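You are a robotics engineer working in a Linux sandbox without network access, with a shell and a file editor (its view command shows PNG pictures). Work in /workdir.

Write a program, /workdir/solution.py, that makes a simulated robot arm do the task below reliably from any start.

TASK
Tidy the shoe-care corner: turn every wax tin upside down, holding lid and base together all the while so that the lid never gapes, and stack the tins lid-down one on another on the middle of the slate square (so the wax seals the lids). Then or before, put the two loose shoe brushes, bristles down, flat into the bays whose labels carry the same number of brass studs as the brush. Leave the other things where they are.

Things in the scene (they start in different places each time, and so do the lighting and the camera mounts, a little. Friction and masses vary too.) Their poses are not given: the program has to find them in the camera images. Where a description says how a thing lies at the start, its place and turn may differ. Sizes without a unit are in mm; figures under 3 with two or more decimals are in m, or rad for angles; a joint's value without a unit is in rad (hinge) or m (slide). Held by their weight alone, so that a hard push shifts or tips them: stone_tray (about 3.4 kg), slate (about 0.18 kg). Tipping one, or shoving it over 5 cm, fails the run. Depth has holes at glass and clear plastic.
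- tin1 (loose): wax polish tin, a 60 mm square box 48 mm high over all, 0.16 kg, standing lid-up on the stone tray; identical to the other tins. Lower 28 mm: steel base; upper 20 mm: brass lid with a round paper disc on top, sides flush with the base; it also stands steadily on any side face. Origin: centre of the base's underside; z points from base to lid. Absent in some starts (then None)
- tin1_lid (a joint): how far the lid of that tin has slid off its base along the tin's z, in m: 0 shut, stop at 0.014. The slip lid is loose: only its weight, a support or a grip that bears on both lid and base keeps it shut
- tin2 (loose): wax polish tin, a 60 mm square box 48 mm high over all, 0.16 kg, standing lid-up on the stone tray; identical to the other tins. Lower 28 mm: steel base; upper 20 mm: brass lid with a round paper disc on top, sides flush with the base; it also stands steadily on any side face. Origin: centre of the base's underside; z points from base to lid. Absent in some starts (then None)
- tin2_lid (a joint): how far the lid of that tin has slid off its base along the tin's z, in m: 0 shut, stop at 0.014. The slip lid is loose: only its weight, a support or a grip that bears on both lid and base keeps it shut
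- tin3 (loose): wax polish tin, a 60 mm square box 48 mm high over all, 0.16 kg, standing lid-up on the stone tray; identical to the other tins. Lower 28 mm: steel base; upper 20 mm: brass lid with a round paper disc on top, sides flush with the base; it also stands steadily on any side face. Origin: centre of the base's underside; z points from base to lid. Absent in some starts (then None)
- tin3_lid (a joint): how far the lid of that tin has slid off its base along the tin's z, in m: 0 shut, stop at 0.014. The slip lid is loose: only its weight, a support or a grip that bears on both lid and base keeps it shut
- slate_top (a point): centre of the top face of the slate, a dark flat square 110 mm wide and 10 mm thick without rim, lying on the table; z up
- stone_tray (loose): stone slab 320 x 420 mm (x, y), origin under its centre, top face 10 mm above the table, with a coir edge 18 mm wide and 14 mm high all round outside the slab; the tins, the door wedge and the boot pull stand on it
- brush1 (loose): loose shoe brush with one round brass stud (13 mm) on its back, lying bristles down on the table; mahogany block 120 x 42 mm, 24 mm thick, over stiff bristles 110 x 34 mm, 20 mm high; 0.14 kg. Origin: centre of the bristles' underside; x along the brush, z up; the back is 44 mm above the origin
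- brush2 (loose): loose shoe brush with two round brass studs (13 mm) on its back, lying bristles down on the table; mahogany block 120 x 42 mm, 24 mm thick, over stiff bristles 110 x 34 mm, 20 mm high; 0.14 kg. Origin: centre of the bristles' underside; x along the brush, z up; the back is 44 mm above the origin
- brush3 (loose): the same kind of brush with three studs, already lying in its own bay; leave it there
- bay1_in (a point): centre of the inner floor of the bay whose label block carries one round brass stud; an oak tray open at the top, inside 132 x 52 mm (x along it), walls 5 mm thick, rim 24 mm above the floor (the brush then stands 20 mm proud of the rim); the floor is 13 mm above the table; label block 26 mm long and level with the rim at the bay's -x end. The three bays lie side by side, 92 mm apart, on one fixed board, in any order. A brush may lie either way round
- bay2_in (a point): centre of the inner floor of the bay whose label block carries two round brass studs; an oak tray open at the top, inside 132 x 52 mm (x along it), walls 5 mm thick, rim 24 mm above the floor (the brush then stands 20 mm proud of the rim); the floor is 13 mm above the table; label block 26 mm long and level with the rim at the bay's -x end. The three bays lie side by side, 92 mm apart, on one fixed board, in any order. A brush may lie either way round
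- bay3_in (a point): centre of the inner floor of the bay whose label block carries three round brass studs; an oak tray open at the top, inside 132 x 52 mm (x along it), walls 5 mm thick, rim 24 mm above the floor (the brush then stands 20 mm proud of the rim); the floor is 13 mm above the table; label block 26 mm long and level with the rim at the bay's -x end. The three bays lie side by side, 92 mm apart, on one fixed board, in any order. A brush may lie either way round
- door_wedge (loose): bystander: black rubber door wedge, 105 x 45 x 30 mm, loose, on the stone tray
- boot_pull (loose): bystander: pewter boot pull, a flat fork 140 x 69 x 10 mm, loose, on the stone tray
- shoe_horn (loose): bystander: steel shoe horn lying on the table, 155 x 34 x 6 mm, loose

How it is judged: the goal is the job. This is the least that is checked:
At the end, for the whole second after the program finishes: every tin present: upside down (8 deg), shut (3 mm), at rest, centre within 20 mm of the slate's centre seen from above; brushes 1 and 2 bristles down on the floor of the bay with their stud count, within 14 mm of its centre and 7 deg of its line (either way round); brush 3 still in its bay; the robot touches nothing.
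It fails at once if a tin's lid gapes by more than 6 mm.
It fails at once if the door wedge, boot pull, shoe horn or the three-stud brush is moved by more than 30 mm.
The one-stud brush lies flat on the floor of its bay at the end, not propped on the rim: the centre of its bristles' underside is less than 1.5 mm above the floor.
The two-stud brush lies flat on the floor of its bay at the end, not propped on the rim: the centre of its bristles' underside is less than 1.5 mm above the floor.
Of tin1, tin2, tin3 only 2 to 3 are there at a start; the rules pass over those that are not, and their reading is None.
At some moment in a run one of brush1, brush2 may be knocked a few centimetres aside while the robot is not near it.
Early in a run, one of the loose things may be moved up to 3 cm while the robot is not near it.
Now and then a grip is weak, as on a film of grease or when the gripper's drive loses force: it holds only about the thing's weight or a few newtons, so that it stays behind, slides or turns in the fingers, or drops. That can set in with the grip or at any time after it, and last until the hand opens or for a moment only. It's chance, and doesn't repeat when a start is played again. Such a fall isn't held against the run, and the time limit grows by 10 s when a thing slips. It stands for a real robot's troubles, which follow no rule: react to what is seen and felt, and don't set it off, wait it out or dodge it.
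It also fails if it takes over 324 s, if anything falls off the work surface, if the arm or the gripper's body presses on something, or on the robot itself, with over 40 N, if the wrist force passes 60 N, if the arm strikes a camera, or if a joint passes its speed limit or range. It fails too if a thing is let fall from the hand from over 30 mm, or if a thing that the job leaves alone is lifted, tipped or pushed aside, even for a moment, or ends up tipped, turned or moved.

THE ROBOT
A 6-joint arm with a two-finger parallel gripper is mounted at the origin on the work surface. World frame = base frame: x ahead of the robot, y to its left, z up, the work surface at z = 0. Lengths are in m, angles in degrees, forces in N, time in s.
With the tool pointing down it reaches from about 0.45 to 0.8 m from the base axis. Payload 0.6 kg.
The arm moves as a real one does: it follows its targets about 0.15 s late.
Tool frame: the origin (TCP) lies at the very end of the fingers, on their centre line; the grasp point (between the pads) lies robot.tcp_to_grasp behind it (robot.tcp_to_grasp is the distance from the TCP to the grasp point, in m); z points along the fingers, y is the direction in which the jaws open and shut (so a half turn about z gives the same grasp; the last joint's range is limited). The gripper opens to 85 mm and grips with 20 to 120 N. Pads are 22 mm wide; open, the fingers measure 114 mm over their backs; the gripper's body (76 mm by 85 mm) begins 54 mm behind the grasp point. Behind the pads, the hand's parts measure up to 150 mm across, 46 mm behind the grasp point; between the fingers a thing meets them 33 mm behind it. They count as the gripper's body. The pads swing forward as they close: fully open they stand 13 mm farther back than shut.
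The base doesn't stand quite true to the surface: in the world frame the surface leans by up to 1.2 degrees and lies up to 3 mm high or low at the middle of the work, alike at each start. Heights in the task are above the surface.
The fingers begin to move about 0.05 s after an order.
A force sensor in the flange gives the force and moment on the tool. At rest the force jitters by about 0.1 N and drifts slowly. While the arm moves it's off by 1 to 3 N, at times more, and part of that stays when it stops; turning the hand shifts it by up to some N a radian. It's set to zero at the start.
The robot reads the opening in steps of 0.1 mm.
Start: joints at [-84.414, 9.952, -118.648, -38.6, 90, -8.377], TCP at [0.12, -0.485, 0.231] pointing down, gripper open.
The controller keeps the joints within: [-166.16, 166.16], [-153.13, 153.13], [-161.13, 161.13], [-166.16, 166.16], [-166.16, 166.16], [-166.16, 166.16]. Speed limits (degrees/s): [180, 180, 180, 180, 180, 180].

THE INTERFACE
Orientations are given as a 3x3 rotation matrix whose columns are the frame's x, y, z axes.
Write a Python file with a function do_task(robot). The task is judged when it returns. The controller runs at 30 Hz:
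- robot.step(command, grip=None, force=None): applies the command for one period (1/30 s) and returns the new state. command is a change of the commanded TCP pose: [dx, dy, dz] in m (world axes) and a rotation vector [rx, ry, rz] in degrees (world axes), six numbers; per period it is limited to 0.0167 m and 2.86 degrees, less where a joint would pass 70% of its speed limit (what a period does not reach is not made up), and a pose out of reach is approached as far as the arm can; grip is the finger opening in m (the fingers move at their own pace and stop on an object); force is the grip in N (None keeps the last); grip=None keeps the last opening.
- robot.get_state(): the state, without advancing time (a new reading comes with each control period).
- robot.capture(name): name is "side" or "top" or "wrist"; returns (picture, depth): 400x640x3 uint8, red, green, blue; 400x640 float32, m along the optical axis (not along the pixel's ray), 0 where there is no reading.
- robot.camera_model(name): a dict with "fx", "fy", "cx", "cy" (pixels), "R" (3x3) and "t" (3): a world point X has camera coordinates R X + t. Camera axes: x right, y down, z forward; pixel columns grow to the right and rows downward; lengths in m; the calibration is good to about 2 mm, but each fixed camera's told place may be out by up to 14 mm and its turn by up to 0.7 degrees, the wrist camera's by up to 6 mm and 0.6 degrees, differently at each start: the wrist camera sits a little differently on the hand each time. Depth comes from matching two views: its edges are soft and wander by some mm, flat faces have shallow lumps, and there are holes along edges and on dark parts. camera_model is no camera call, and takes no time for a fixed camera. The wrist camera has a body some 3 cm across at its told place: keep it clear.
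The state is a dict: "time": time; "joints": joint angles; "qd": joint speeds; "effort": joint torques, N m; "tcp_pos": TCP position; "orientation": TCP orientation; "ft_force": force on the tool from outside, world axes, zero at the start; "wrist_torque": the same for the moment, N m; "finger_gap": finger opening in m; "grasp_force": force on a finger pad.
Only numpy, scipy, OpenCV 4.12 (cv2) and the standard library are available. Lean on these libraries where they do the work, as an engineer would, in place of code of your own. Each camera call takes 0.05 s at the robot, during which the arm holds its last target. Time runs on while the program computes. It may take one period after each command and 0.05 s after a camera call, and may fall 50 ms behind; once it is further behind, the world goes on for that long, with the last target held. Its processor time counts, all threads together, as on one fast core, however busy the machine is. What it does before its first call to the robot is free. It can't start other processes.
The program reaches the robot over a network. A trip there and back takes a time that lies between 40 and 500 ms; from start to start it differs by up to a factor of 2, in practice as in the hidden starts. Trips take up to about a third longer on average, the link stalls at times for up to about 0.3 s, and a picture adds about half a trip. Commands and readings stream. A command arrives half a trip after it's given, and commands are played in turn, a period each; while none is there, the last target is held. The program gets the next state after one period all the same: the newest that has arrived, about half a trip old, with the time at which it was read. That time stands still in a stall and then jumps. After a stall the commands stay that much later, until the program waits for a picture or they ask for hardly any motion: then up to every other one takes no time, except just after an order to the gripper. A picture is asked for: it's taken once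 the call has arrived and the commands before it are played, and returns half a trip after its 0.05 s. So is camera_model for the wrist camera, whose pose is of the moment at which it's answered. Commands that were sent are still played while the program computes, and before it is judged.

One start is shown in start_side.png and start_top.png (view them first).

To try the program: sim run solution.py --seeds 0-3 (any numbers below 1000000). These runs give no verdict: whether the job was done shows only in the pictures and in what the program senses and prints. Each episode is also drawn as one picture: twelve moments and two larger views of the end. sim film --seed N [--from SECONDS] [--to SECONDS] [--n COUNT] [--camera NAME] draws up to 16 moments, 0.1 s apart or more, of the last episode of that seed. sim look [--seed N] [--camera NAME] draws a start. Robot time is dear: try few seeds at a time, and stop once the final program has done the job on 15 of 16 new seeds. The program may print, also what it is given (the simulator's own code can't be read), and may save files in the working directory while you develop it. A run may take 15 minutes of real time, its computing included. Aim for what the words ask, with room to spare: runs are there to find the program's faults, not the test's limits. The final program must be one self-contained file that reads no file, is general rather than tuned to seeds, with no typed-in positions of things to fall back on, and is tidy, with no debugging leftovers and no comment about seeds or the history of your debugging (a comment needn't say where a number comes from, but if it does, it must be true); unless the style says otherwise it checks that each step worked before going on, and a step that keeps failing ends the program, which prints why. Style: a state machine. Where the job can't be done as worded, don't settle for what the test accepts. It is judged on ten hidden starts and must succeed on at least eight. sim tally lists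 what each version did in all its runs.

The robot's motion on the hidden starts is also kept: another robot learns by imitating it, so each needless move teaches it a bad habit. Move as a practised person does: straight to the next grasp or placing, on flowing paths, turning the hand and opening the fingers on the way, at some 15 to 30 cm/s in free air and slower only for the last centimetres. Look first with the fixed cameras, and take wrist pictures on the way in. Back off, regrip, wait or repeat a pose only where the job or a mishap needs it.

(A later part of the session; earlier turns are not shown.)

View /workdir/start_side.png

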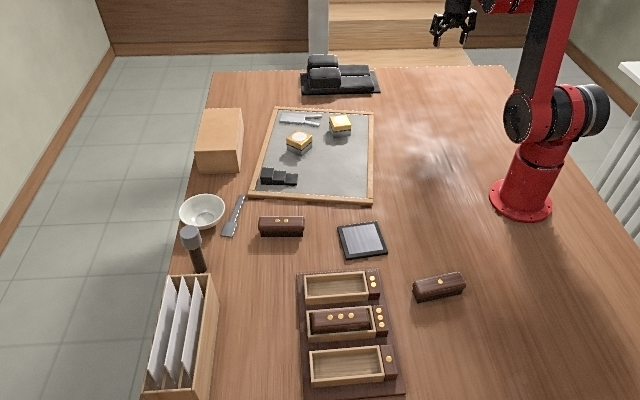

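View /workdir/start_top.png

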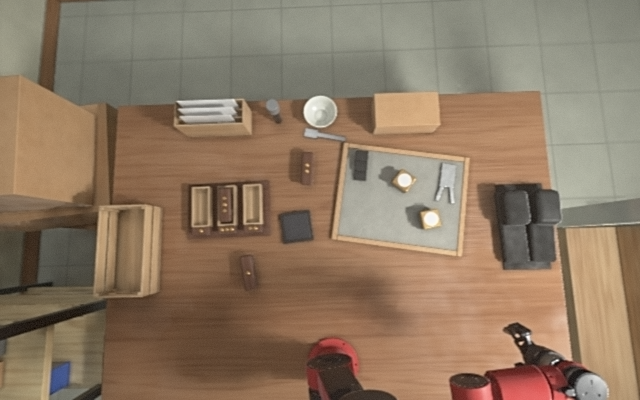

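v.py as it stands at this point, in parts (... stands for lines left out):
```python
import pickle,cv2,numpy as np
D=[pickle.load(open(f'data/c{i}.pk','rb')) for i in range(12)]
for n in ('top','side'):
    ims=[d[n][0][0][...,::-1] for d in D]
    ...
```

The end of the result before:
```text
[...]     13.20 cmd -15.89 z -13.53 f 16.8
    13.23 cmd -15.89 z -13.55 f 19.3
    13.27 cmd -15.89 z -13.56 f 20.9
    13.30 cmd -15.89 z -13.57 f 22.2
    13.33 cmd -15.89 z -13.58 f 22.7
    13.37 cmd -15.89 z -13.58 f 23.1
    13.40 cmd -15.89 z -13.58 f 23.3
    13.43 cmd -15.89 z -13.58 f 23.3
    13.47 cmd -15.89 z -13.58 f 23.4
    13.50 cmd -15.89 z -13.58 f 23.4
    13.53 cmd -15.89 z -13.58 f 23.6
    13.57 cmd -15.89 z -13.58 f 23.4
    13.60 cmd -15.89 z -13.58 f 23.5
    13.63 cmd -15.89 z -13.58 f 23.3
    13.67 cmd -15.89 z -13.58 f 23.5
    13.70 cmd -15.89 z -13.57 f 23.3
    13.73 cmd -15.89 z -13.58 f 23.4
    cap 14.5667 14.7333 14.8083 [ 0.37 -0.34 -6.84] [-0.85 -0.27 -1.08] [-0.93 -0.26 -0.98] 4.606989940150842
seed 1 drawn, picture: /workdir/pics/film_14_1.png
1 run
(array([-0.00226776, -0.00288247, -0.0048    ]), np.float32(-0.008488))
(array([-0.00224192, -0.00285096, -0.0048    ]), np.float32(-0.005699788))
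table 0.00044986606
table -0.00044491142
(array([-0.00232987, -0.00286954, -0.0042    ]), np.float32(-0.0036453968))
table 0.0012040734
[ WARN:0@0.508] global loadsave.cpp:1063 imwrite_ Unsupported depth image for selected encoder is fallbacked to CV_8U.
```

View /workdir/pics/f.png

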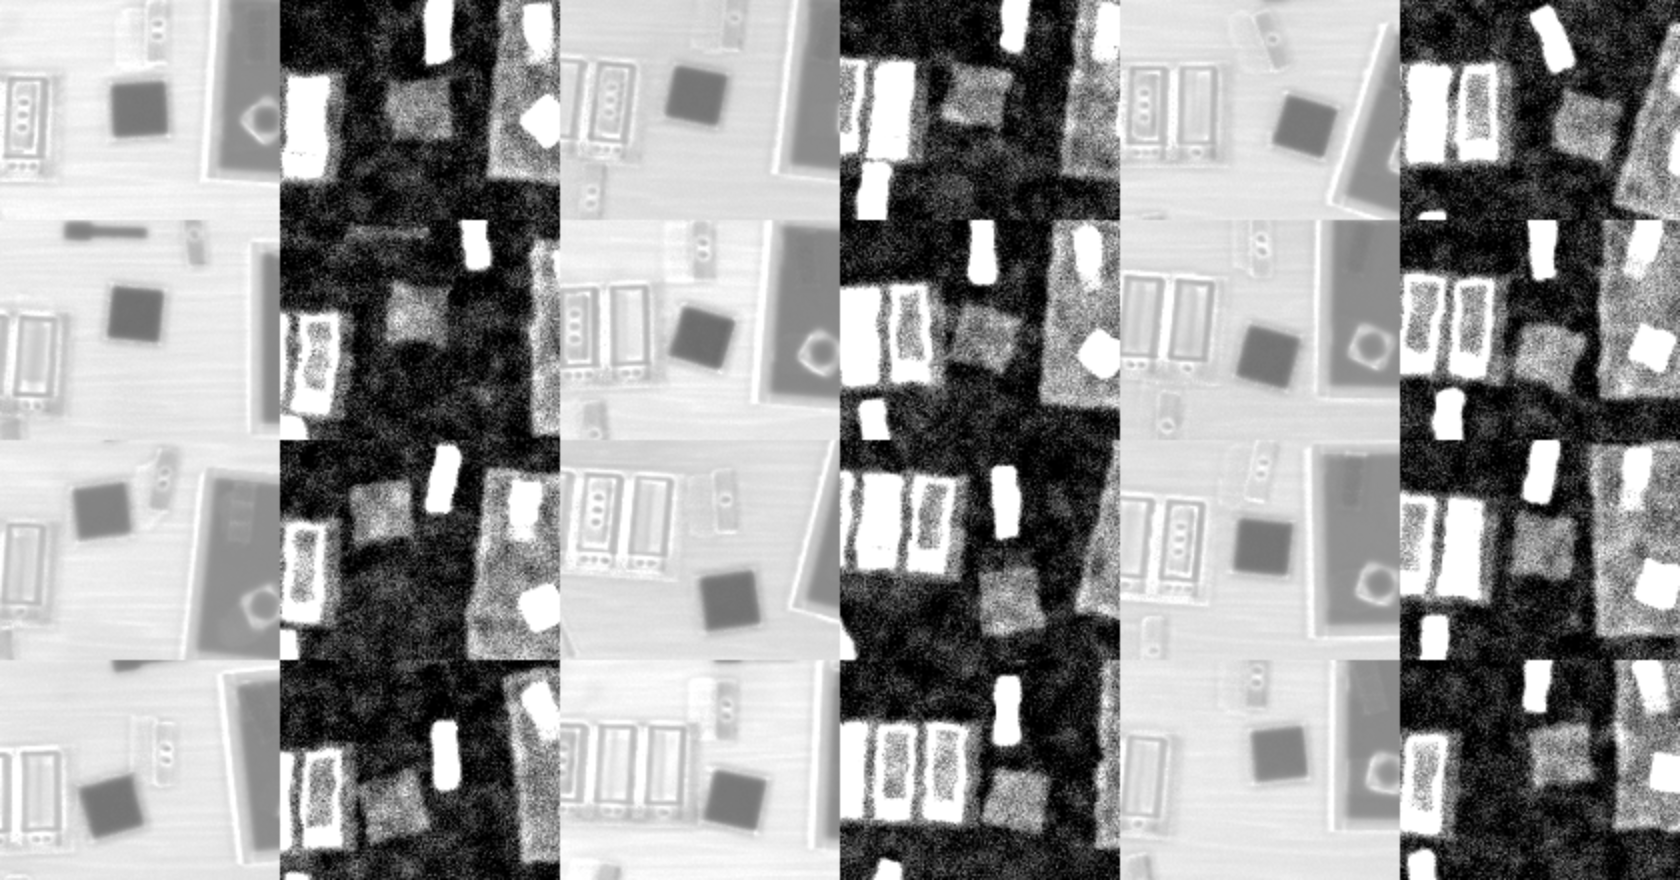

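```bash
cd /workdir; cat > ed.py <<'E'
def rep(f,a,b):
    s=open(f).read(); assert s.count(a)==1,(f,a,s.count(a)); open(f,'w').write(s.replace(a,b))
def cut(f,a,b,new):
    s=open(f).read(); i=s.index(a); j=s.index(b,i) if b else len(s); open(f,'w').write(s[:i]+new+s[j:])
A,B,C,D,E=['src/'+n+'.py' for n in('a_head','b_vision','c_map','d_arm','e_job')]
E
cat > p1.py <<'E'
from ed import *
cut(B,'    grey = warmth','    mask = cv2.morph','''    wood = np.median(warmth(view.colour[seen & (np.abs(height) < 0.004)]))
    mask = seen & (warmth(view.colour) < 0.35 * wood)
    mask &= np.abs(height - SLATE_HEIGHT) < 0.003 + 4 * view.noise
''')
rep(B,'0.006 + 4 * view.noise else None','0.004 + 5 * view.noise else None')
rep(B,'''"""Where the wrist camera (view in the tool frame) sees the open fingers, against where
    they are: a shift, and a twist about the tool's z."""''','''"""Where the wrist camera sees the open fingers, less where they are (view in the tool frame)."""''')
rep(B,'z = tip + np.arange(-0.008, 0.008, 0.0002)','tip -= TIP_EDGE\n    z = tip + np.arange(-0.008, 0.008, 0.0002)')
cut(B,'    shift = np.array([np.mean(sides)','\n\ndef measure_grip','    return np.array([np.mean(sides) - PAD_HALF_WIDTH, np.mean(faces), z[steps.argmax()] - tip])\n')
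rep(A,'PAD_SETBACK = (','TIP_EDGE = 0.004  # the edge the wrist camera sees lies this far short of the tip that touches\nPAD_SETBACK = (')
rep(B,'''        face = labels == 1 + votes.argmax()
''','''        face = labels == 1 + votes.argmax()
        if face[[0, -1]].any() or face[:, [0, -1]].any():
            continue
''')
rep(B,'        normal = np.r_[-plane','        if np.hypot(*plane[:2]) > (0.7 if close else 0.3):\n            continue\n        normal = np.r_[-plane')
cut(C,'    def find_board','class Obstacles','''    def roughness(self, heights, point):
        """Spread of the heights under and around a tin set down at a place."""
        i, j = self.cells(point)
        around = cv2.blur(heights[max(i - 9, 0):i + 10, max(j - 9, 0):j + 10], (3, 3))
        return float(np.ptp(around))

    def find_board(self, brush):
        """Rough pose of the bay board, given the brush that lies in one of its bays."""
        near = np.linalg.norm(self.xy - brush.centre[:2], axis=2) < 0.25
        xy, heights = self.xy[near], self.height[near]
        on_rim = np.exp(-((heights - BAY_RIM) / 0.008)**2)

        def fit(board):
            return on_rim[board_heights(board.local(xy)) == BAY_RIM].mean()

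        seat = np.r_[brush.centre[:2], BAY_FLOOR]
        yaws = brush.yaw + np.radians([-4, 0, 4, 176, 180, 184])
        best = max((Board(seat + k * BAY_PITCH * heading(yaw + QUARTER), yaw)
                    for yaw in yaws for k in (-1, 0, 1)), key=fit)
        return best if fit(best) > 0.4 else None


''')
cut(C,'    def clearance(',None,'''    def clearance(self, poses, gap, grip=None, at_work=False):
        """Free space around each pose; -1 where the arm cannot take it.  At a grasp or a
        placing the pads have to come close to the ground, and a little room counts for more."""
        poses = np.asarray(poses)
        spheres = hand_spheres(gap, self.camera)
        pads = np.flatnonzero(spheres[:, 3] < 0.01)
        if grip:
            spheres = np.vstack([spheres, grip.spheres()])
        _, reachable, arm = solve_arm(poses)
        centres = poses[:, None, :3] + spheres[:, :3] @ orientation(poses).transpose(0, 2, 1)
        free = self.distance(np.concatenate([centres, arm], 1)) - np.r_[spheres[:, 3], ARM_RADII]
        if at_work:
            free[:, pads] = 0.014 + 3 * free[:, pads]
        return np.where(reachable, free.min(1), -1.0)


''')
rep(A,'''    if kind == "lid-down":
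        return [from_tip(0.0, np.array([0, height / 2 - 0.039]))]
    grips = []
''','''    if not turning:
        seam = length / 2 - LID_HEIGHT if kind == "on-side" else 0.0
        return [from_tip(0.0, np.array([seam, height / 2 - 0.039]))]
    grips = []
''')
rep(A,'def grips_for(kind):\n    """The grips that suit a thing, best first."""','def grips_for(kind, turning):\n    """The grips, best first, for giving a tin a quarter turn or for carrying a thing as it lies."""')
rep(A,'lies 14 mm beyond the seam','lies well beyond the seam')
E
python3 p1.py
cat > src/d_arm.py <<'E'
# ---------------------------------------------------------------------- motion

FREE_SPEED, NEAR_SPEED, LOWER_SPEED, CREEP_SPEED = 0.27, 0.11, 0.06, 0.008
TURN_SPEED, JOINT_SPEED = 72 * DEG, 100 * DEG
CONTACT_FORCE = 3.5


def travel_time(a, b, speed=FREE_SPEED):
    change = np.asarray(b) - np.asarray(a)
    return np.maximum(np.linalg.norm(change[..., :3], axis=-1) / speed,
                      np.linalg.norm(change[..., 3:], axis=-1) / TURN_SPEED)


def trajectory(start, legs, blend):
    """One pose a period through the (pose, speed) legs, with corners and ends rounded off."""
    knots, times = [start[None]], [[0.0]]
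    for pose, speed in legs:
        line = np.linspace(knots[-1][-1], pose, 7)
        joint_steps = np.abs(wrap(np.diff(solve_arm(line)[0], axis=0))).max(1)
        times.append(np.maximum(travel_time(line[:-1], line[1:], speed), joint_steps / JOINT_SPEED))
        knots.append(line[1:])
    knots, times = np.vstack(knots), np.cumsum(np.concatenate(times) + 1e-6)
    window = np.hanning(int(blend * RATE) + 2)[1:-1]
    ticks = np.arange(2 - len(window), np.ceil(times[-1] * RATE) + len(window)) / RATE
    return np.column_stack([np.convolve(np.interp(ticks, times, column), window / window.sum(), "valid")
                            for column in knots.T])


def route(start, goal, obstacles, gap, grip=None):
    """Legs from start to goal along the lowest arch that keeps clear, or None."""
    line = np.linspace(start, goal, 9)
    radii = np.hypot(line[:, 0], line[:, 1])
    least = np.minimum(np.linspace(radii[0], radii[-1], 9), 0.47)
    line[:, :2] *= np.maximum(least / radii, 1)[:, None]  # pass round the base
    along = np.linspace(0, 1, 33)
    length = travel_time(start, goal) * FREE_SPEED
    ends = obstacles.clearance([start, goal], gap, grip)
    wanted = np.minimum(ends[0] + 0.1 * length * along, ends[1] + 0.1 * length * (1 - along))
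    wanted = np.clip(wanted - 0.004, 0.002, 0.025)
    best = (-0.012, None)
    for lift in (None, 0.0, 0.012, 0.025, 0.045, 0.07, 0.1, 0.14):
        path = line.copy()
        if lift is not None:
            level = max(start[2], goal[2]) + lift
            for shape in ([0.5, 0.85, 1, 1, 1, 0.85, 0.5], [1] * 7):
                path[1:-1, 2] = line[1:-1, 2] + (level - line[1:-1, 2]) * shape
                best = max(best, rate_path(path, along, wanted, obstacles, gap, grip), key=lambda b: b[0])
        else:
            best = max(best, rate_path(path, along, wanted, obstacles, gap, grip), key=lambda b: b[0])
        if best[0] >= 0:
            break
    return best[1]


def rate_path(path, along, wanted, obstacles, gap, grip):
    knots = np.linspace(0, 1, len(path))
    poses = np.column_stack([np.interp(along, knots, column) for column in path.T])
    spare = (obstacles.clearance(poses, gap, grip) - wanted)[1:-1].min()
    return min(spare, 0.0), [(pose, FREE_SPEED) for pose in path[1:]]


class Arm:
    """The robot, commanded in hand poses."""

    def __init__(self, robot):
        self.robot = robot
        self.pose = pose_at_joints(START_JOINTS)
        self.gap, self.force = FULL_GAP, None
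        self.state = robot.get_state()
        self.lens = self.camera_R = self.camera = None

    def step(self, pose):
        spin = Rotation.from_matrix(orientation(pose) @ orientation(self.pose).T)
        command = np.r_[pose[:3] - self.pose[:3], spin.as_rotvec(degrees=True)]
        self.state = self.robot.step(command, grip=self.gap, force=self.force)
        self.pose = np.array(pose)

    def hold(self, seconds, until=lambda state: False):
        """Keep the pose; True as soon as the condition is met."""
        for _ in range(round(seconds * RATE)):
            self.step(self.pose)
            if until(self.state):
                return True
        return False

    def move(self, legs, blend=0.45, stop=lambda state: False, brake=0, gap=None):
        """Follow the legs, setting the fingers on the way.  False if the stop condition
        ended the move, in which case the hand slows down over brake periods."""
        poses = trajectory(self.pose, legs, blend)
        for i, pose in enumerate(poses):
            if gap is not None and i == len(poses) // 2:
                self.gap = gap
            self.step(pose)
            if stop(self.state):
                for index in i + np.cumsum(np.linspace(1, 0, brake + 2)[1:-1]):
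                    self.step(np.array([np.interp(index, range(len(poses)), c) for c in poses.T]))
                return False
        return True

    def measured_pose(self):
        R = self.state["orientation"]
        yaw = self.pose[3] + wrap(np.arctan2(R[0, 1], -R[1, 1]) - self.pose[3])
        return np.r_[self.state["tcp_pos"], yaw, np.arctan2(R[2, 0], -R[2, 2])]

    def yield_to_contact(self):
        """Take back the part of the command that presses on."""
        self.step(self.measured_pose())

    def fixed_view(self, name):
        picture, depth = self.robot.capture(name)
        model = self.robot.camera_model(name)
        return View(picture, depth, model, model["R"].T, -model["R"].T @ model["t"], 1, 0.003)

    def calibrate_wrist(self):
        """Find the camera's true place on the hand from how it sees the fingers."""
        picture, depth = self.robot.capture("wrist")
        self.lens = self.robot.camera_model("wrist")
        self.state = self.robot.get_state()
        R = self.state["orientation"]
        self.camera_R = R.T @ self.lens["R"].T
        told = R.T @ (-self.lens["R"].T @ self.lens["t"] - self.state["tcp_pos"])
        view = View(picture, depth, self.lens, self.camera_R, told, 1, 0.001)
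        self.camera = told - mount_error(view, self.state["finger_gap"])

    def wrist_view(self):
        """A wrist picture, taken as the arm comes to rest."""
        self.hold(0.1)
        for _ in range(5):
            picture, depth = self.robot.capture("wrist")
            self.state = self.robot.get_state()
            if np.abs(self.state["qd"]).max() < 5:
                break
        R, tcp = self.state["orientation"], self.state["tcp_pos"]
        view = View(picture, depth, self.lens, R @ self.camera_R, tcp + R @ self.camera, 2, 0.001)
        view.in_tool = (view.points - tcp.astype(np.float32)) @ R.astype(np.float32)
        x, y, z = np.moveaxis(view.in_tool, 2, 0)
        view.hand = view.valid & (z < 0.004) & (np.abs(x) < 0.025) & (np.abs(y) < 0.085)
        return view


E
cat > src/e_job.py <<'E'
# -------------------------------------------------------------------- planning

@dataclass
class Move:
    """One pick and place."""
    cost: float
    grip: Grip
    pick: np.ndarray
    place: np.ndarray
    result: Thing
    final: bool  # the thing then lies where it belongs


def open_gap(thing):
    return FULL_GAP if thing.is_tin else 0.075


def release_gap(thing):
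    return FULL_GAP if thing.is_tin else 0.062


def crowding(obstacles, poses, gap):
    """Cost, in seconds, of working with little room at each pose and on the way in to it."""
    poses = np.array(poses)
    backed = poses.copy()
    backed[:, :3] -= 0.05 * orientation(poses)[:, :, 2]
    free = obstacles.clearance(np.vstack([poses, backed]), gap, at_work=True).reshape(2, -1).min(0)
    return np.where(free < 0.006, np.inf, 200 * np.maximum(0.022 - free, 0))


def pick_options(thing, turning):
    """(grip, hand pose, heading against the thing's, cost) of each way to take hold."""
    if thing.kind == "on-side" and turning:
        spins = [0]
    elif thing.kind in ("on-side", "brush"):
        spins = [0, np.pi]
    else:
        spins = np.arange(4) * QUARTER
    for rank, grip in enumerate(grips_for(thing.kind, turning)):
        for spin in spins:
            flipped = thing.kind == "on-side" and spin
            held = replace(grip, offset=grip.offset * [-1, 1]) if flipped else grip
            slope = np.arctan(-(thing.normal @ heading(thing.yaw + spin)) / thing.normal[2])
            slope *= abs(slope) > 3 * DEG
            yield held, held.pose(thing.centre, thing.yaw + spin, slope), spin * bool(flipped), rank


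def resting_places(world, obstacles, tin, kind, slate):
    """(result, cost) for free, flat places near a tin at which it can wait for the next grip."""
    spots = [tin.centre] + [tin.centre + r * heading(a) for r in (0.03, 0.07, 0.13, 0.2)
                            for a in np.arange(8) * np.pi / 4]

    def cost(spot):
        height = obstacles.height[world.cells(spot)]
        if np.linalg.norm(spot[:2] - slate[:2]) < 0.14 or height > 0.018 or np.hypot(*spot[:2]) < 0.42:
            return np.inf
        return 8 * tin.distance(spot) + 1500 * max(world.roughness(obstacles.height, spot) - 0.005, 0)

    places = []
    for price, spot in sorted(((cost(s), s) for s in spots), key=lambda p: p[0])[:4]:
        floor = tin.bottom if spot is tin.centre and tin.lean < 4 * DEG else \
            world.surface(obstacles.height, spot)
        centre = np.r_[spot[:2], floor + SIZES[kind][2] / 2]
        places += [(Thing(kind, centre, tin.yaw + k * 15 * DEG), price) for k in range(24)]
    results = [result for result, _ in places]
    onward = np.min([rank + crowding(obstacles, [grip.pose(r.centre, r.yaw, 0) for r in results], FULL_GAP)
                     for rank, grip in enumerate(grips_for(kind, kind != "lid-down"))], axis=0)
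    return [(result, price + extra) for (result, price), extra in zip(places, onward)
            if price + extra < np.inf]


def best_move(thing, turning, places, final, obstacles, hand):
    """The quickest roomy pick and place that brings a thing to one of the places, or None."""
    best = None
    if not places:
        return None
    options = list(pick_options(thing, turning))
    picking = crowding(obstacles, [pick for _, pick, _, _ in options], open_gap(thing))
    for (grip, pick, spin, rank), cost in zip(options, picking):
        if cost == np.inf:
            continue
        poses = np.array([grip.pose(result.centre, result.yaw + spin, -QUARTER * turning)
                          for result, _ in places])
        costs = (cost + rank + travel_time(hand, pick) + travel_time(pick, poses)
                 + 0.3 * np.abs(poses[:, 3] - pick[3]) + [price for _, price in places]
                 + crowding(obstacles, poses, release_gap(thing)))
        i = costs.argmin()
        if costs[i] < (best.cost if best else np.inf):
            best = Move(costs[i], grip, pick, poses[i], places[i][0], final)
    return best


# --------------------------------------------------------------- state machine

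class State(Enum):
    SURVEY = auto()
    READ_BOARD = auto()
    CHOOSE = auto()
    FIND_SLATE = auto()
    APPROACH = auto()
    GRASP = auto()
    CARRY = auto()
    CHECK_HOLD = auto()
    PUT_ASIDE = auto()
    SET_DOWN = auto()
    VERIFY = auto()
    SEARCH = auto()
    FINAL_CHECK = auto()
    DONE = auto()


class Job:
    """Each state is the method of its name, and returns the next state."""
    MOST_SETBACKS = 4
    TIME_LIMIT = 300
    TIN_FORCE, BRUSH_FORCE = 50, 35

    def __init__(self, robot):
        self.arm = Arm(robot)
        self.world = HeightMap()
        self.board = self.slate = self.slate_yaw = None
        self.slate_known = False
        self.loose = []  # things still to be dealt with
        self.tin_count = self.stacked = 0
        self.stack_top = None
        self.filled = {3}  # stud counts of the bays that hold their brush
        self.thing = self.move = None
        self.look_closely = False  # the thing's pose is already known to a few mm
        self.search_place = None
        self.lead_out = []  # legs that get the hand clear before its next move
        self.setbacks = Counter()

    def run(self):
        state = State.SURVEY
        while state is not State.DONE:
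            if self.arm.state["time"] > self.TIME_LIMIT and state is State.CHOOSE:
                raise Failure("out of time")
            state = getattr(self, state.name.lower())()

    def retry(self, state, why):
        """Go on with a state after a step has failed, unless it keeps failing."""
        print(f"{self.arm.state['time']:.1f} s: {why}")
        key = why, self.stacked, len(self.filled)
        self.setbacks[key] += 1
        if self.setbacks[key] > self.MOST_SETBACKS:
            raise Failure(f"{why}, again and again")
        return state

    # Shared by the states.

    def obstacles(self, without=None):
        return Obstacles(self.world, self.arm.camera, without)

    def travel(self, goal, grip=None, gap=None, then=(), **how):
        """Go to a pose through free air."""
        legs, self.lead_out = self.lead_out, []
        start = legs[-1][0] if legs else self.arm.pose
        way = route(start, goal, self.obstacles(), grip.size[1] if grip else FULL_GAP, grip)
        if way is None:
            raise Failure(f"no free way to {np.round(goal[:3], 2)}")
        return self.arm.move(legs + way + list(then), gap=gap, **how)

    def overhead(self, point, height):
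        """A pose from which the wrist camera looks down on a place."""
        outward = np.arctan2(point[1], point[0])
        radius = np.clip(np.hypot(*point[:2]) - 0.01, 0.4, 0.72)
        yaw = outward + np.clip(wrap(self.arm.pose[3] - outward), -QUARTER, QUARTER)
        return unwind([*(radius * heading(outward))[:2], height, yaw, 0])

    def look(self, forget=None):
        """Take a wrist picture with the hand empty and bring the map up to date."""
        view = self.arm.wrist_view()
        normals = view.normals()
        facing = -(normals * view.rays).sum(2) / np.linalg.norm(view.rays, axis=2)
        near = view.in_tool[..., 2] < 0.45
        points = view.points[near & (facing > 0.35) & eroded(~view.hand, 9)]
        self.world.refit_table(points[::20])
        if forget:
            self.world.remove(forget)
        self.world.merge(points, self.world.table)
        return view, find_things(view, self.world.table, normals)

    def seat(self, studs):
        """Centre of a brush that lies in its bay."""
        return self.board.bay(self.board.labels.index(studs)) + [0, 0, SIZES["brush"][2] / 2]

    def level_on_slate(self, tin):
        """How many tins lie under one that is over the slate; None if it is elsewhere."""
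        if tin.distance(self.slate) < 0.04:
            return max(round((tin.bottom - self.slate[2]) / TIN_HEIGHT), 0)

    def in_place(self, thing):
        if thing.is_tin:
            level = self.level_on_slate(thing)
            return (thing.kind == "lid-down" and thing.lean < 4 * DEG
                    and thing.distance(self.slate) < 0.012
                    and abs(thing.bottom - self.slate[2] - level * TIN_HEIGHT) < 0.005)
        return (thing.studs > 0 and thing.lean < 1.5 * DEG + np.hypot(*self.world.table[:2])
                and thing.distance(self.seat(thing.studs)) < 0.011
                and abs(thing.centre[2] - self.seat(thing.studs)[2]) < 0.0025)

    def tick_off(self, thing):
        if thing.is_tin:
            self.stacked, self.stack_top = self.level_on_slate(thing) + 1, thing
        else:
            self.filled.add(thing.studs)

    def missing(self, tins):
        """How many tins, or brushes, are neither in place nor known to lie somewhere."""
        to_do = self.tin_count - self.stacked if tins else 3 - len(self.filled)
        return to_do - sum(thing.is_tin == tins for thing in self.loose)

    def plan(self, thing):
        """The next move for a thing, or None if there is no room for one."""
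        obstacles, hand = self.obstacles(thing), self.arm.pose
        if not thing.is_tin:
            studs = thing.studs or min({1, 2, 3} - self.filled)
            places = [(Thing("brush", self.seat(studs), self.board.yaw + spin, studs=studs), 0)
                      for spin in (0, np.pi)]
            return best_move(thing, False, places, True, obstacles, hand)
        move = None
        if thing.kind == "lid-up":
            places = resting_places(self.world, obstacles, thing, "on-side", self.slate)
            move = best_move(thing, True, places, False, obstacles, hand)
        else:
            xy, yaw = self.slate[:2], self.slate_yaw
            if self.stacked:
                xy = self.stack_top.centre[:2] + np.clip(xy - self.stack_top.centre[:2], -0.004, 0.004)
                yaw = self.stack_top.yaw
            centre = np.r_[xy, self.slate[2] + (self.stacked + 0.5) * TIN_HEIGHT]
            places = [(Thing("lid-down", centre, yaw + k * np.pi / 4), 3 * (k % 2)) for k in range(8)]
            move = best_move(thing, thing.kind == "on-side", places, True, obstacles, hand)
        if move is None:  # first bring it to where there is room
            places = resting_places(self.world, obstacles, thing, thing.kind, self.slate)
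            move = best_move(thing, False, places, False, obstacles, hand)
        return move

    def hover(self):
        return shifted(self.move.place, up=0.018 if self.thing.is_tin else 0.036)

    def dropped(self, state):
        return state["finger_gap"] < 0.5 * self.thing.size[1]

    def lose(self, why):
        """The hand is empty and the thing's whereabouts unknown."""
        self.search_place = self.arm.state["tcp_pos"]
        self.lead_out = [(shifted(self.arm.pose, back=0.02, up=0.04), NEAR_SPEED)]
        return self.retry(State.SEARCH, why)

    # The states.

    def survey(self):
        """Find everything roughly with the top camera."""
        view = self.arm.fixed_view("top")
        if self.arm.camera is None:
            self.arm.calibrate_wrist()
        table = table_plane(view)
        things = find_things(view, table, view.normals())
        seen = view.points[view.valid & (view.points[..., 2] > -0.05) & (view.points[..., 0] > 0.12)]
        own = solve_arm(self.arm.pose[None])[2][0]
        seen = seen[(seen[:, 2] < 0.12) | (cdist(seen[:, :2], own[:, :2]).min(1) > 0.25)]
        self.world.merge(seen, table)
        for thing in things:
            thing.centre[2], thing.normal = above(thing.centre, table), UP
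        tins = [t for t in things if t.is_tin and abs(t.bottom - SLATE_HEIGHT) < 0.008]
        brushes = sorted((t for t in things if not t.is_tin and t.bottom < 0.022),
                         key=lambda t: t.bottom)
        slate = find_slate(view, table)
        self.board = self.world.find_board(brushes[-1]) if len(brushes) == 3 else None
        if len(tins) not in (2, 3) or not slate or not self.board:
            return self.retry(State.SURVEY, "the top camera does not show all of the things")
        self.slate, self.slate_yaw = slate
        self.loose, self.tin_count = brushes[:2] + tins, len(tins)
        return State.READ_BOARD

    def read_board(self):
        """On the way to the first brush, measure the bays and read their labels."""
        spot = self.board.centre - 0.045 * heading(self.board.yaw)
        self.travel(unwind([*spot[:2], 0.19, self.board.yaw, 0]))
        rough = self.board
        view = self.arm.wrist_view()
        self.world.refit_table(view.points[view.valid & eroded(~view.hand, 9)][::20])
        board = refine_board(view, self.world.table, rough)
        labels = board and read_labels(view, board)
        if not labels:
            return self.retry(State.READ_BOARD, "cannot make out the bays")
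        self.board = replace(board, labels=labels)
        # What the top camera was out by here, it is out by elsewhere too.
        offset = (board.centre - rough.centre) * [1, 1, 0]
        self.world.shift(offset)
        self.slate = self.slate + offset
        for thing in self.loose:
            thing.centre = thing.centre + offset + [0, 0, self.world.table @ [*thing.centre[:2], 1]]
        self.take_in(view)
        return State.CHOOSE

    def choose(self):
        """Settle on the next thing: brushes first, then what lies on the slate, then the handiest."""
        if self.missing(tins=True) > 0 or self.missing(tins=False) > 0:
            return State.SEARCH
        if not self.loose:
            return State.FINAL_CHECK
        brushes = [thing for thing in self.loose if not thing.is_tin]
        if not brushes and not self.slate_known:
            return State.FIND_SLATE
        astray = [t for t in self.loose if t.is_tin and t.distance(self.slate) < 0.09]
        begun = [t for t in self.loose if t.kind in ("on-side", "lid-down")]
        in_bays = [t for t in brushes if t.distance(self.board.centre) < 0.13]
        for group in (in_bays, brushes, astray, [] if astray else begun, [] if astray else self.loose):
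            moves = [(move, thing) for thing in group if (move := self.plan(thing))]
            if moves:
                self.move, self.thing = min(moves, key=lambda m: m[0].cost)
                return State.APPROACH
        self.search_place = self.loose[0].centre
        return self.retry(State.SEARCH, "no room to take hold of what is left")

    def find_slate(self):
        """On the way to the tins, measure the slate."""
        self.travel(self.overhead(self.slate, 0.15), gap=FULL_GAP)
        view, _ = self.look()
        slate = find_slate(view, self.world.table)
        if not slate:
            view = self.arm.fixed_view("top")
            self.slate = (find_slate(view, table_plane(view)) or [self.slate])[0]
            return self.retry(State.FIND_SLATE, "cannot make out the slate")
        (self.slate, self.slate_yaw), self.slate_known = slate, True
        return State.CHOOSE

    def approach(self):
        """Come in towards the grasp and measure the thing from there."""
        old, close = self.thing, self.look_closely
        self.look_closely = False
        back = 0.06 if close else 0.09 if old.is_tin else 0.11
        self.travel(shifted(self.move.pick, back=back), gap=open_gap(old))
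        _, things = self.look(forget=old)
        others = [t for t in self.loose if t is not old]
        things = [t for t in things if t.is_tin == old.is_tin and t.studs != 3
                  and t.distance(old.centre) < 0.08 and not self.in_place(t)
                  and all(t.distance(other.centre) > 0.04 for other in others)]
        self.loose = others
        if not things:
            self.search_place = old.centre
            return self.retry(State.SEARCH, f"the {old.name} is not where it was")
        self.thing = min(things, key=lambda t: t.distance(old.centre))
        self.world.add(self.thing)
        self.loose.append(self.thing)
        if not old.is_tin and self.thing.studs not in {1, 2} - self.filled:
            self.search_place = self.thing.centre
            return self.retry(State.SEARCH, "cannot count the brush's studs")
        self.move = self.plan(self.thing)
        if self.move is None:
            return self.retry(State.CHOOSE, f"no room to take hold of the {old.name}")
        if np.abs(self.move.pick[3:] - self.arm.pose[3:]).max() > 35 * DEG:
            self.look_closely = True
            return self.retry(State.APPROACH, f"the {old.name} has to be taken from another side")
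        return State.GRASP

    def grasp(self):
        arm, thing, pick = self.arm, self.thing, self.move.pick
        calm = arm.state["ft_force"]
        lined_up = shifted(pick, back=0.045 if thing.is_tin else 0.03)
        if not arm.move([(lined_up, 0.2), (shifted(pick, back=0.015), NEAR_SPEED), (pick, LOWER_SPEED)],
                        blend=0.3, stop=lambda s: np.linalg.norm(s["ft_force"] - calm) > 12):
            arm.yield_to_contact()
            self.lead_out = [(shifted(arm.pose, back=0.05), NEAR_SPEED)]
            return self.retry(State.APPROACH, f"the hand met something on the way to the {thing.name}")
        arm.gap, arm.force = 0.0, self.TIN_FORCE if thing.is_tin else self.BRUSH_FORCE
        firm = arm.hold(1.5, lambda s: s["grasp_force"] > 0.7 * arm.force or self.dropped(s))
        if not firm or abs(arm.state["finger_gap"] - thing.size[1]) > 0.004:
            self.let_go(open_gap(thing))
            return self.retry(State.APPROACH, f"no firm grip on the {thing.name}")
        self.loose.remove(thing)
        self.world.remove(thing)
        return State.CARRY

    def let_go(self, gap):
        self.arm.gap = gap
        self.arm.hold(1.5, lambda s: s["finger_gap"] > min(gap - 0.004, self.thing.size[1] + 0.006))
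        self.lead_out = [(shifted(self.arm.pose, back=0.05), 0.14)]

    def carry(self):
        """Lift, and bring the thing over its place, turning it on the way."""
        self.lead_out = [(shifted(self.arm.pose, up=0.02 if self.thing.is_tin else 0.036), 0.09)]
        if not self.travel(self.hover(), self.move.grip, stop=self.dropped, brake=6):
            return self.lose(f"the {self.thing.name} slipped out of the hand")
        return State.CHECK_HOLD

    def check_hold(self):
        """See how the thing sits in the fingers now, and allow for it."""
        move, view = self.move, self.arm.wrist_view()
        if self.dropped(self.arm.state):
            return self.lose(f"the {self.thing.name} slipped out of the hand")
        grip = measure_grip(view, move.grip)
        if grip is None:
            return self.retry(State.PUT_ASIDE, f"cannot see how the {self.thing.name} is held")
        turned = wrap(grip.tilt - move.grip.tilt)
        slid = np.linalg.norm(grip.offset - move.grip.offset)
        pitch = move.place[4] - move.grip.tilt
        if abs(turned) < 1.5 * DEG:
            grip = Grip(grip.size, move.grip.tilt, grip.offset)
        place = grip.pose(move.result.centre, move.place[3], pitch)
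        self.move = replace(move, grip=grip, place=place)
        if abs(turned) < 3 * DEG and slid < 0.005:
            return State.SET_DOWN
        why = f"the {self.thing.name} has shifted in the fingers"
        if (self.corrections >= 2 or abs(turned) > 25 * DEG
                or crowding(self.obstacles(), [place], release_gap(self.thing))[0] == np.inf):
            return self.retry(State.PUT_ASIDE, why)
        self.corrections += 1
        self.arm.move([(self.hover(), NEAR_SPEED)], blend=0.3)
        return self.retry(State.CHECK_HOLD, why)

    def put_aside(self):
        raise Failure("put aside")

    def set_down(self):
        """Lower until the thing is felt to rest, and let go."""
        arm, place = self.arm, self.move.place
        calm = arm.state["ft_force"][2]

        def touching(state):
            return state["ft_force"][2] - calm > CONTACT_FORCE or self.dropped(state)

        legs = [(shifted(place, up=0.008), LOWER_SPEED * 1.3), (shifted(place, up=0.003), 0.025),
                (shifted(place, up=-0.003), CREEP_SPEED)]
        free = arm.move(legs, blend=0.2, stop=touching) and not arm.hold(0.3, touching)
        if free:
            free = arm.move([(shifted(place, up=-0.012), CREEP_SPEED)], blend=0.2, stop=touching)
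        arm.yield_to_contact()
        self.let_go(release_gap(self.thing))
        self.world.add(self.move.result)
        if self.move.final:
            return State.VERIFY
        self.loose.append(self.move.result)  # the next approach checks how it lies
        self.look_closely = True
        return State.CHOOSE

    def verify(self):
        """Draw back and see that the thing lies as it should."""
        result = self.move.result
        away = shifted(self.arm.pose, back=0.08, up=0.01)
        away[4] /= 2
        self.arm.move(self.lead_out + [(away, 0.2)], blend=0.35)
        self.lead_out = []
        _, things = self.look(forget=result)
        for thing in things:
            if thing.is_tin == result.is_tin and thing.distance(result.centre) < 0.03 and self.in_place(thing):
                self.world.add(thing)
                self.tick_off(thing)
                return State.CHOOSE
        self.world.add(result)
        self.search_place = result.centre
        return self.retry(State.SEARCH, f"the {result.name} does not lie as it should")

    def search(self):
        raise Failure("search")

    def final_check(self):
        return State.DONE


def do_task(robot):
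    try:
        Job(robot).run()
        print("Done: the brushes lie in their bays and the tins are stacked lid-down on the slate.")
    except Failure as why:
        print(f"Stopped: {why}.")
E
cat > p2.py <<'E'
from ed import *
rep(A,'from dataclasses import dataclass, replace','from collections import Counter\nfrom dataclasses import dataclass, field, replace')
rep(A,'from scipy.spatial.transform','from scipy.spatial.distance import cdist\nfrom scipy.spatial.transform')
rep(A,'QUARTER = np.pi / 2\n','QUARTER = np.pi / 2\nUP = np.array([0.0, 0.0, 1.0])\n')
cut(A,'    """A box-shaped','    @property\n    def size','''    """A tin or a brush, as a box; normal is that of its top face."""
    kind: str
    centre: np.ndarray
    yaw: float
    normal: np.ndarray = field(default_factory=UP.copy)
    studs: int = 0

    @property
    def name(self):
        return "tin" if self.is_tin else "brush"

    @property
    def lean(self):
        return np.arccos(self.normal[2])

''')
rep(B,''',
                      np.arcsin(along[2]), np.arccos(normal[2]))''',', normal)')
rep(B,'def fit_rectangle','''def table_plane(view):
    """The table as a fixed camera sees it."""
    p = view.points[view.valid][::7]
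    p = p[(np.abs(p[:, 2]) < 0.05) & (np.hypot(p[:, 0], p[:, 1]) < 0.85) & (p[:, 0] > 0)]
    return fit_plane(p, (0.02, 0.01, 0.005, 0.004, 0.003))


def fit_rectangle''')
cut(B,'def measure_grip','    reach = np.linalg','''def measure_grip(view, grip):
    """The grip as it really is, from the held thing's profile; None if no face of it shows."""
    middle = view.valid & (np.abs(view.in_tool[..., 1]) < 0.010)
    middle &= view.in_tool[..., 2] < 0.08
    section = np.array([np.median(row[inside], axis=0)[[0, 2]] * [1, -1] for row, inside
                        in zip(view.in_tool[::-1], middle[::-1]) if inside.sum() > 5]).reshape(-1, 2)
''')
rep(C,'def surface(self, point)','def surface(self, heights, point)')
rep(C,'around = self.height[max(i - 4','around = heights[max(i - 4')
rep(E,'''        view = self.arm.wrist_view()
        normals = view.normals()
''','''        view = self.arm.wrist_view()
        return view, self.take_in(view, forget)

    def take_in(self, view, forget=None):
        normals = view.normals()
''')
rep(E,'return view, find_things(view, self.world.table, normals)','return find_things(view, self.world.table, normals)')
rep(E,'        self.search_place = None\n','        self.corrections = 0\n        self.search_place = None\n')
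rep(E,'        self.world.remove(thing)\n        return State.CARRY','        self.world.remove(thing)\n        self.corrections = 0\n        return State.CARRY')
E
python3 p2.py
cat > hook.py <<'E'

# ---- development harness
import pickle as _pk, time as _tm, os as _os
np.set_printoptions(precision=4,suppress=True,linewidth=200)
_real=do_task
def _ts(t): return f"{t.kind} {np.round(t.centre*1000,1)} yaw {t.yaw/DEG:.1f} lean {t.lean/DEG:.1f} s{t.studs}"
def _ps(p): return f"{np.round(p[:3]*1000,1)} {p[3]/DEG:.0f} {p[4]/DEG:.0f}"
def do_task(robot):
    rec=dict(caps=[],log=[],ev=[]); cur={}
    class P:
        def __getattr__(s,n): return getattr(robot,n)
        def capture(s,n):
            r=robot.capture(n); rec['caps'].append((n,r,robot.get_state(),None if n=='wrist' else robot.camera_model(n),cur.get('st'))); return r
        def step(s,c,grip=None,force=None):
            if 'FAULT' in globals(): c,grip,force=FAULT(cur,c,grip,force)
            st=robot.step(c,grip=grip,force=force); rec['log'].append((cur.get('st'),cur['job'].arm.pose.copy(),st)); return st
    def out(*a): rec['ev'].append(' '.join(map(str,a)))
    def wrapst(n):
        f=getattr(Job,n)
        def g(j):
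            cur['st']=n;cur['job']=j;cur['n']=cur.get('n',{});cur['n'][n]=cur['n'].get(n,0)+1;cur['i0']=len(rec['log']);cur['log']=rec['log'];t=j.arm.state['time'];m0=j.move;i0=len(rec['log']);c0=_tm.process_time()
            r=f(j);x=''
            L=[l[2] for l in rec['log'][i0:]]
            if n=='approach' and j.move: x=_ts(j.thing)+' | '+_ps(j.move.pick)+' -> '+_ps(j.move.place)+f' cost {j.move.cost:.1f}'
            if n=='check_hold': x=f"d {np.round((j.move.grip.offset-m0.grip.offset)*1000,1)} turn {(j.move.grip.tilt-m0.grip.tilt)/DEG:.1f}"
            if n=='grasp': x=f"gap {j.arm.state['finger_gap']*1000:.1f} f {j.arm.state['grasp_force']:.0f} err {np.round((j.arm.state['tcp_pos']-m0.pick[:3])*1000,1)}"
            if n=='carry': x=f"gap {min(s['finger_gap'] for s in L)*1000:.1f}..{max(s['finger_gap'] for s in L)*1000:.1f} fmin {min(s['grasp_force'] for s in L):.0f} zmax {max(s['tcp_pos'][2] for s in L):.3f}"
            if n=='set_down': x=f"dz {np.round((j.arm.pose[:3]-m0.place[:3])*1000,1)} F {max(s['ft_force'][2] for s in L)-L[0]['ft_force'][2]:.1f}"
            if n=='verify' and 'seen' in cur: x=' ; '.join(_ts(t)+f' off {np.round((t.centre-m0.result.centre)*1000,1)}' for t in cur['seen'] if t.distance(m0.result.centre)<.05)
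            if n=='search' and 'seen' in cur: x=' ; '.join(_ts(t) for t in cur['seen'])
            if n=='read_board': x=f"{j.board} table {j.world.table}"
            if n=='find_slate': x=f"{j.slate} table {j.world.table}"
            if n!='choose' or r!=State.APPROACH: out(f"{t:5.1f} {n} {x}")
            return r
        setattr(Job,n,g)
    for s in State:
        if s is not State.DONE: wrapst(s.name.lower())
    global find_things
    ft=find_things
    def ft2(*a):
        cur['seen']=ft(*a);return cur['seen']
    find_things=ft2
    try: _real(P())
    finally:
        j=cur['job'];rec['cam']=(j.arm.lens,j.arm.camera_R,j.arm.camera);rec['table']=j.world.table;rec['map']=j.world.height
        name=f"data/r{int(_tm.time()*1000)%10**8}.pk";_pk.dump(rec,open(name,'wb'));print(name)
        if VERBOSE: print('\n'.join(rec['ev']))
E
cat > mk.sh <<'E'
cat src/*.py > solution.py; cp solution.py lib.py; (cat solution.py; echo "VERBOSE=${1:-1}"; cat hook.py; [ -n "$2" ] && cat $2) > dev.py; python3 -c "import dev"
E
sh mk.sh
cat > t3.py <<'E'
from lib import *
import pickle,time
np.set_printoptions(precision=3,suppress=True,linewidth=200)
for i in range(12):
    d=pickle.load(open(f'data/c{i}.pk','rb'))
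    class R:
        def get_state(s):return d['s']
        def capture(s,n):return d[n][0]
        def camera_model(s,n):return d[n][1]
    j=Job(R());t0=time.time();r=j.survey();print(r,j.board,j.slate,j.tin_count,round(time.time()-t0,2))
    j.board.labels=(1,2,3);j.slate[2]=.01
    for t in j.loose:
        t0=time.time();m=j.plan(t);print('  ',t.kind,t.centre,round(t.yaw/DEG),m and (round(m.cost,1),np.round(m.pick[3:]/DEG),np.round(m.place[3:]/DEG),m.result.centre-t.centre,m.result.kind),round(time.time()-t0,3))
for k in('lid-up','on-side'):print(grips_for(k,True))
E
python3 t3.py
```

```text
State.READ_BOARD Board(centre=array([0.526, 0.4  , 0.013]), yaw=np.float64(6.255383240570582), labels=()) [0.539 0.114 0.014] 2 0.14
   brush [0.677 0.079 0.02 ] 179 (np.float64(4.1), array([-1.,  0.]), array([-2.,  0.]), array([-0.153,  0.23 ,  0.015]), 'brush') 0.013
   brush [0.324 0.371 0.02 ] 16 (np.float64(4.2), array([16.,  0.]), array([-2.,  0.]), array([ 0.199, -0.063,  0.015]), 'brush') 0.014
   lid-up [ 0.65  -0.248  0.032] 176 (np.float64(6.7), array([86., 55.]), array([ 86., -35.]), array([-0.049,  0.049,  0.007]), 'on-side') 0.026
   lid-up [ 0.511 -0.111  0.033] 43 (np.float64(3.9), array([-137.,   55.]), array([-137.,  -35.]), array([0.021, 0.021, 0.006]), 'on-side') 0.027
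State.READ_BOARD Board(centre=array([0.518, 0.38 , 0.013]), yaw=np.float64(-0.02921613690560057), labels=()) [0.535 0.143 0.013] 3 0.12
   brush [0.676 0.075 0.02 ] 175 (np.float64(4.0), array([-5.,  0.]), array([-2.,  0.]), array([-0.16 ,  0.213,  0.015]), 'brush') 0.013
   brush [0.348 0.316 0.02 ] 175 (np.float64(3.8), array([-5.,  0.]), array([-2.,  0.]), array([ 0.168, -0.028,  0.015]), 'brush') 0.012
   lid-up [ 0.614 -0.251  0.032] 59 (np.float64(5.8), array([59., 55.]), array([ 59., -35.]), array([-0.021,  0.021,  0.006]), 'on-side') 0.025
   lid-up [ 0.496 -0.148  0.033] 0 (np.float64(4.2), array([-90.,  55.]), array([-90., -35.]), array([0.   , 0.   , 0.006]), 'on-side') 0.024
   lid-up [ 0.467 -0.351  0.033] 36 (np.float64(4.9), array([36., 55.]), array([ 36., -35.]), array([-0.2  ,  0.   , -0.003]), 'on-side') 0.025
State.READ_BOARD Board(centre=array([0.527, 0.336, 0.013]), yaw=np.float64(0.03121650610374263), labels=()) [0.498 0.053 0.002] 3 0.1
   brush [0.655 0.113 0.021] 22 (np.float64(3.8), array([22.,  0.]), array([2., 0.]), array([-0.125,  0.132,  0.014]), 'brush') 0.013
   brush [0.28  0.314 0.022] 5 (np.float64(4.1), array([5., 0.]), array([2., 0.]), array([ 0.25 , -0.07 ,  0.013]), 'brush') 0.013
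   lid-up [ 0.546 -0.272  0.031] 169 (np.float64(6.9), array([79., 55.]), array([ 79., -35.]), array([-0.021,  0.021,  0.006]), 'on-side') 0.024
   lid-up [ 0.436 -0.136  0.033] 172 (np.float64(5.6), array([82., 55.]), array([ 82., -35.]), array([-0.021,  0.021,  0.006]), 'on-side') 0.022
   lid-up [ 0.362 -0.332  0.033] 64 (np.float64(5.8), array([-116.,   55.]), array([-116.,  -35.]), array([0.03 , 0.   , 0.006]), 'on-side') 0.023
State.READ_BOARD Board(centre=array([0.484, 0.417, 0.013]), yaw=np.float64(6.23867074786515), labels=()) [0.555 0.148 0.005] 2 0.1
   brush [0.694 0.034 0.018] -179 (np.float64(4.3), array([1., 0.]), array([-3.,  0.]), array([-0.214,  0.291,  0.017]), 'brush') 0.013
   brush [0.31  0.36  0.023] 6 (np.float64(4.0), array([6., 0.]), array([-3.,  0.]), array([ 0.169, -0.036,  0.012]), 'brush') 0.013
   lid-up [ 0.554 -0.292  0.033] 155 (np.float64(6.1), array([-115.,   55.]), array([-100.,  -35.]), array([-0.049,  0.049,  0.007]), 'on-side') 0.025
   lid-up [ 0.419 -0.38   0.035] 84 (np.float64(5.8), array([84., 55.]), array([ 24., -35.]), array([-0.2  ,  0.   , -0.004]), 'on-side') 0.027
State.READ_BOARD Board(centre=array([0.53 , 0.331, 0.013]), yaw=np.float64(0.03597791724840846), labels=()) [0.524 0.113 0.015] 2 0.1
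   brush [0.68  0.115 0.019] 178 (np.float64(3.9), array([-2.,  0.]), array([2., 0.]), array([-0.147,  0.124,  0.016]), 'brush') 0.012
   brush [0.346 0.294 0.021] 11 (np.float64(3.9), array([11.,  0.]), array([2., 0.]), array([ 0.187, -0.055,  0.014]), 'brush') 0.012
   lid-up [ 0.652 -0.223  0.033] 149 (np.float64(4.3), array([-121.,   55.]), array([-121.,  -35.]), array([-0.03 ,  0.   ,  0.006]), 'on-side') 0.023
   lid-up [ 0.495 -0.103  0.032] 47 (np.float64(5.8), array([-133.,   55.]), array([-133.,  -35.]), array([-0.021,  0.021,  0.006]), 'on-side') 0.022
State.READ_BOARD Board(centre=array([0.549, 0.325, 0.013]), yaw=np.float64(6.248379060649446), labels=()) [0.473 0.102 0.011] 2 0.09
   brush [0.672 0.108 0.019] -179 (np.float64(3.8), array([1., 0.]), array([-2.,  0.]), array([-0.127,  0.125,  0.016]), 'brush') 0.013
   brush [0.357 0.276 0.02 ] 1 (np.float64(3.8), array([1., 0.]), array([-2.,  0.]), array([ 0.188, -0.042,  0.015]), 'brush') 0.013
   lid-up [ 0.625 -0.216  0.031] 144 (np.float64(4.9), array([54., 55.]), array([ 54., -35.]), array([0.   , 0.03 , 0.006]), 'on-side') 0.027
   lid-up [ 0.482 -0.08   0.034] 158 (np.float64(3.6), array([-112.,   55.]), array([-112.,  -35.]), array([0.021, 0.021, 0.006]), 'on-side') 0.024
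State.READ_BOARD Board(centre=array([0.502, 0.401, 0.013]), yaw=np.float64(6.250480340666724), labels=()) [0.602 0.181 0.012] 3 0.11
   brush [0.656 0.067 0.021] 170 (np.float64(4.1), array([-10.,   0.]), array([-2.,  0.]), array([-0.157,  0.242,  0.014]), 'brush') 0.013
   brush [0.324 0.337 0.024] 11 (np.float64(3.9), array([11.,  0.]), array([-2.,  0.]), array([ 0.175, -0.028,  0.011]), 'brush') 0.012
   lid-up [ 0.538 -0.228  0.033] 86 (np.float64(7.1), array([-94.,  55.]), array([-94., -35.]), array([-0.021,  0.021,  0.006]), 'on-side') 0.025
   lid-up [ 0.431 -0.113  0.034] 29 (np.float64(3.6), array([-151.,   55.]), array([-136.,  -35.]), array([0.   , 0.   , 0.006]), 'on-side') 0.021
   lid-up [ 0.389 -0.294  0.033] 111 (np.float64(3.1), array([21., 55.]), array([ 36., -35.]), array([0.   , 0.03 , 0.006]), 'on-side') 0.025
State.READ_BOARD Board(centre=array([0.583, 0.311, 0.013]), yaw=np.float64(-0.05609813391155295), labels=()) [0.435 0.078 0.011] 3 0.11
   brush [0.608 0.09  0.02 ] 7 (np.float64(3.4), array([7., 0.]), array([-3.,  0.]), array([-0.029,  0.13 ,  0.015]), 'brush') 0.014
   brush [0.371 0.385 0.021] 25 (np.float64(4.6), array([25.,  0.]), array([-3.,  0.]), array([ 0.207, -0.166,  0.014]), 'brush') 0.012
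   lid-up [ 0.63  -0.297  0.032] 123 (np.float64(7.1), array([33., 55.]), array([ 33., -35.]), array([-0.049, -0.049,  0.007]), 'on-side') 0.023
   lid-up [ 0.512 -0.172  0.033] 148 (np.float64(4.3), array([58., 55.]), array([ 58., -35.]), array([0.   , 0.03 , 0.006]), 'on-side') 0.025
   lid-up [ 0.444 -0.38   0.033] 83 (np.float64(4.1), array([83., 55.]), array([ 83., -35.]), array([-0.021,  0.021,  0.006]), 'on-side') 0.025
State.READ_BOARD Board(centre=array([0.542, 0.33 , 0.013]), yaw=np.float64(6.23407317928131), labels=()) [0.532 0.096 0.013] 2 0.1
   brush [0.671 0.101 0.02 ] 171 (np.float64(3.8), array([-9.,  0.]), array([-3.,  0.]), array([-0.133,  0.137,  0.015]), 'brush') 0.013
   brush [0.343 0.277 0.021] -180 (np.float64(3.8), array([0., 0.]), array([-3.,  0.]), array([ 0.195, -0.038,  0.014]), 'brush') 0.012
   lid-up [ 0.615 -0.211  0.033] 11 (np.float64(8.2), array([-79.,  45.]), array([-94., -45.]), array([-0.07 ,  0.   ,  0.008]), 'on-side') 0.022
   lid-up [ 0.464 -0.111  0.035] 169 (np.float64(5.3), array([-101.,   55.]), array([-101.,  -35.]), array([-0.021,  0.021,  0.006]), 'on-side') 0.023
State.READ_BOARD Board(centre=array([0.513, 0.391, 0.013]), yaw=np.float64(6.241278373431469), labels=()) [0.484 0.18  0.008] 3 0.11
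   brush [0.306 0.342 0.021] 1 (np.float64(4.0), array([1., 0.]), array([-2.,  0.]), array([ 0.203, -0.043,  0.014]), 'brush') 0.013
   brush [0.569 0.076 0.022] 5 (np.float64(3.7), array([5., 0.]), array([-2.,  0.]), array([-0.06 ,  0.223,  0.013]), 'brush') 0.015
   lid-up [ 0.622 -0.253  0.032] 23 (np.float64(7.3), array([23., 45.]), array([ 38., -45.]), array([0.021, 0.021, 0.006]), 'on-side') 0.021
   lid-up [ 0.48  -0.366  0.034] 128 (np.float64(5.5), array([38., 55.]), array([ 38., -35.]), array([-0.2  ,  0.   , -0.004]), 'on-side') 0.026
   lid-up [ 0.463 -0.165  0.034] 155 (np.float64(4.7), array([-115.,   55.]), array([-115.,  -35.]), array([-0.141, -0.141, -0.003]), 'on-side') 0.023
State.READ_BOARD Board(centre=array([0.526, 0.287, 0.013]), yaw=np.float64(6.213880319895356), labels=()) [0.463 0.073 0.01 ] 2 0.09
   brush [0.625 0.087 0.021] -4 (np.float64(3.5), array([-4.,  0.]), array([-4.,  0.]), array([-0.105,  0.108,  0.014]), 'brush') 0.012
   brush [0.291 0.301 0.022] 171 (np.float64(4.0), array([-9.,  0.]), array([-4.,  0.]), array([ 0.229, -0.106,  0.013]), 'brush') 0.012
   lid-up [ 0.612 -0.306  0.034] -174 (np.float64(7.7), array([-84.,  45.]), array([-114.,  -45.]), array([ 0.   , -0.03 ,  0.006]), 'on-side') 0.02
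   lid-up [ 0.487 -0.187  0.034] 178 (np.float64(6.6), array([-92.,  55.]), array([-92., -35.]), array([-0.049,  0.049,  0.006]), 'on-side') 0.023
State.READ_BOARD Board(centre=array([0.487, 0.409, 0.013]), yaw=np.float64(6.228639616036622), labels=()) [0.534 0.077 0.012] 3 0.11
   brush [0.67  0.122 0.021] 174 (np.float64(4.1), array([-6.,  0.]), array([-3.,  0.]), array([-0.187,  0.195,  0.014]), 'brush') 0.012
   brush [0.291 0.308 0.022] 11 (np.float64(3.9), array([11.,  0.]), array([-3.,  0.]), array([0.192, 0.009, 0.013]), 'brush') 0.011
   lid-up [ 0.626 -0.237  0.032] 126 (np.float64(9.6), array([-144.,   45.]), array([-99., -45.]), array([0.   , 0.03 , 0.006]), 'on-side') 0.022
   lid-up [ 0.503 -0.347  0.033] 135 (np.float64(5.6), array([-45.,   0.]), array([15.,  0.]), array([-0.2  ,  0.   , -0.008]), 'lid-up') 0.029
   lid-up [ 0.498 -0.117  0.032] 77 (np.float64(3.6), array([-103.,   55.]), array([-103.,  -35.]), array([-0.021,  0.021,  0.006]), 'on-side') 0.024
[Grip(size=array([0.06 , 0.06 , 0.048]), tilt=0.9599310885968813, offset=array([ 0.005, -0.005])), Grip(size=array([0.06 , 0.06 , 0.048]), tilt=0.7853981633974483, offset=array([ 0.003, -0.007]))]
[Grip(size=array([0.048, 0.06 , 0.06 ]), tilt=0.9599310885968813, offset=array([0.015, 0.007])), Grip(size=array([0.048, 0.06 , 0.06 ]), tilt=0.7853981633974483, offset=array([0.013, 0.003]))]
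```

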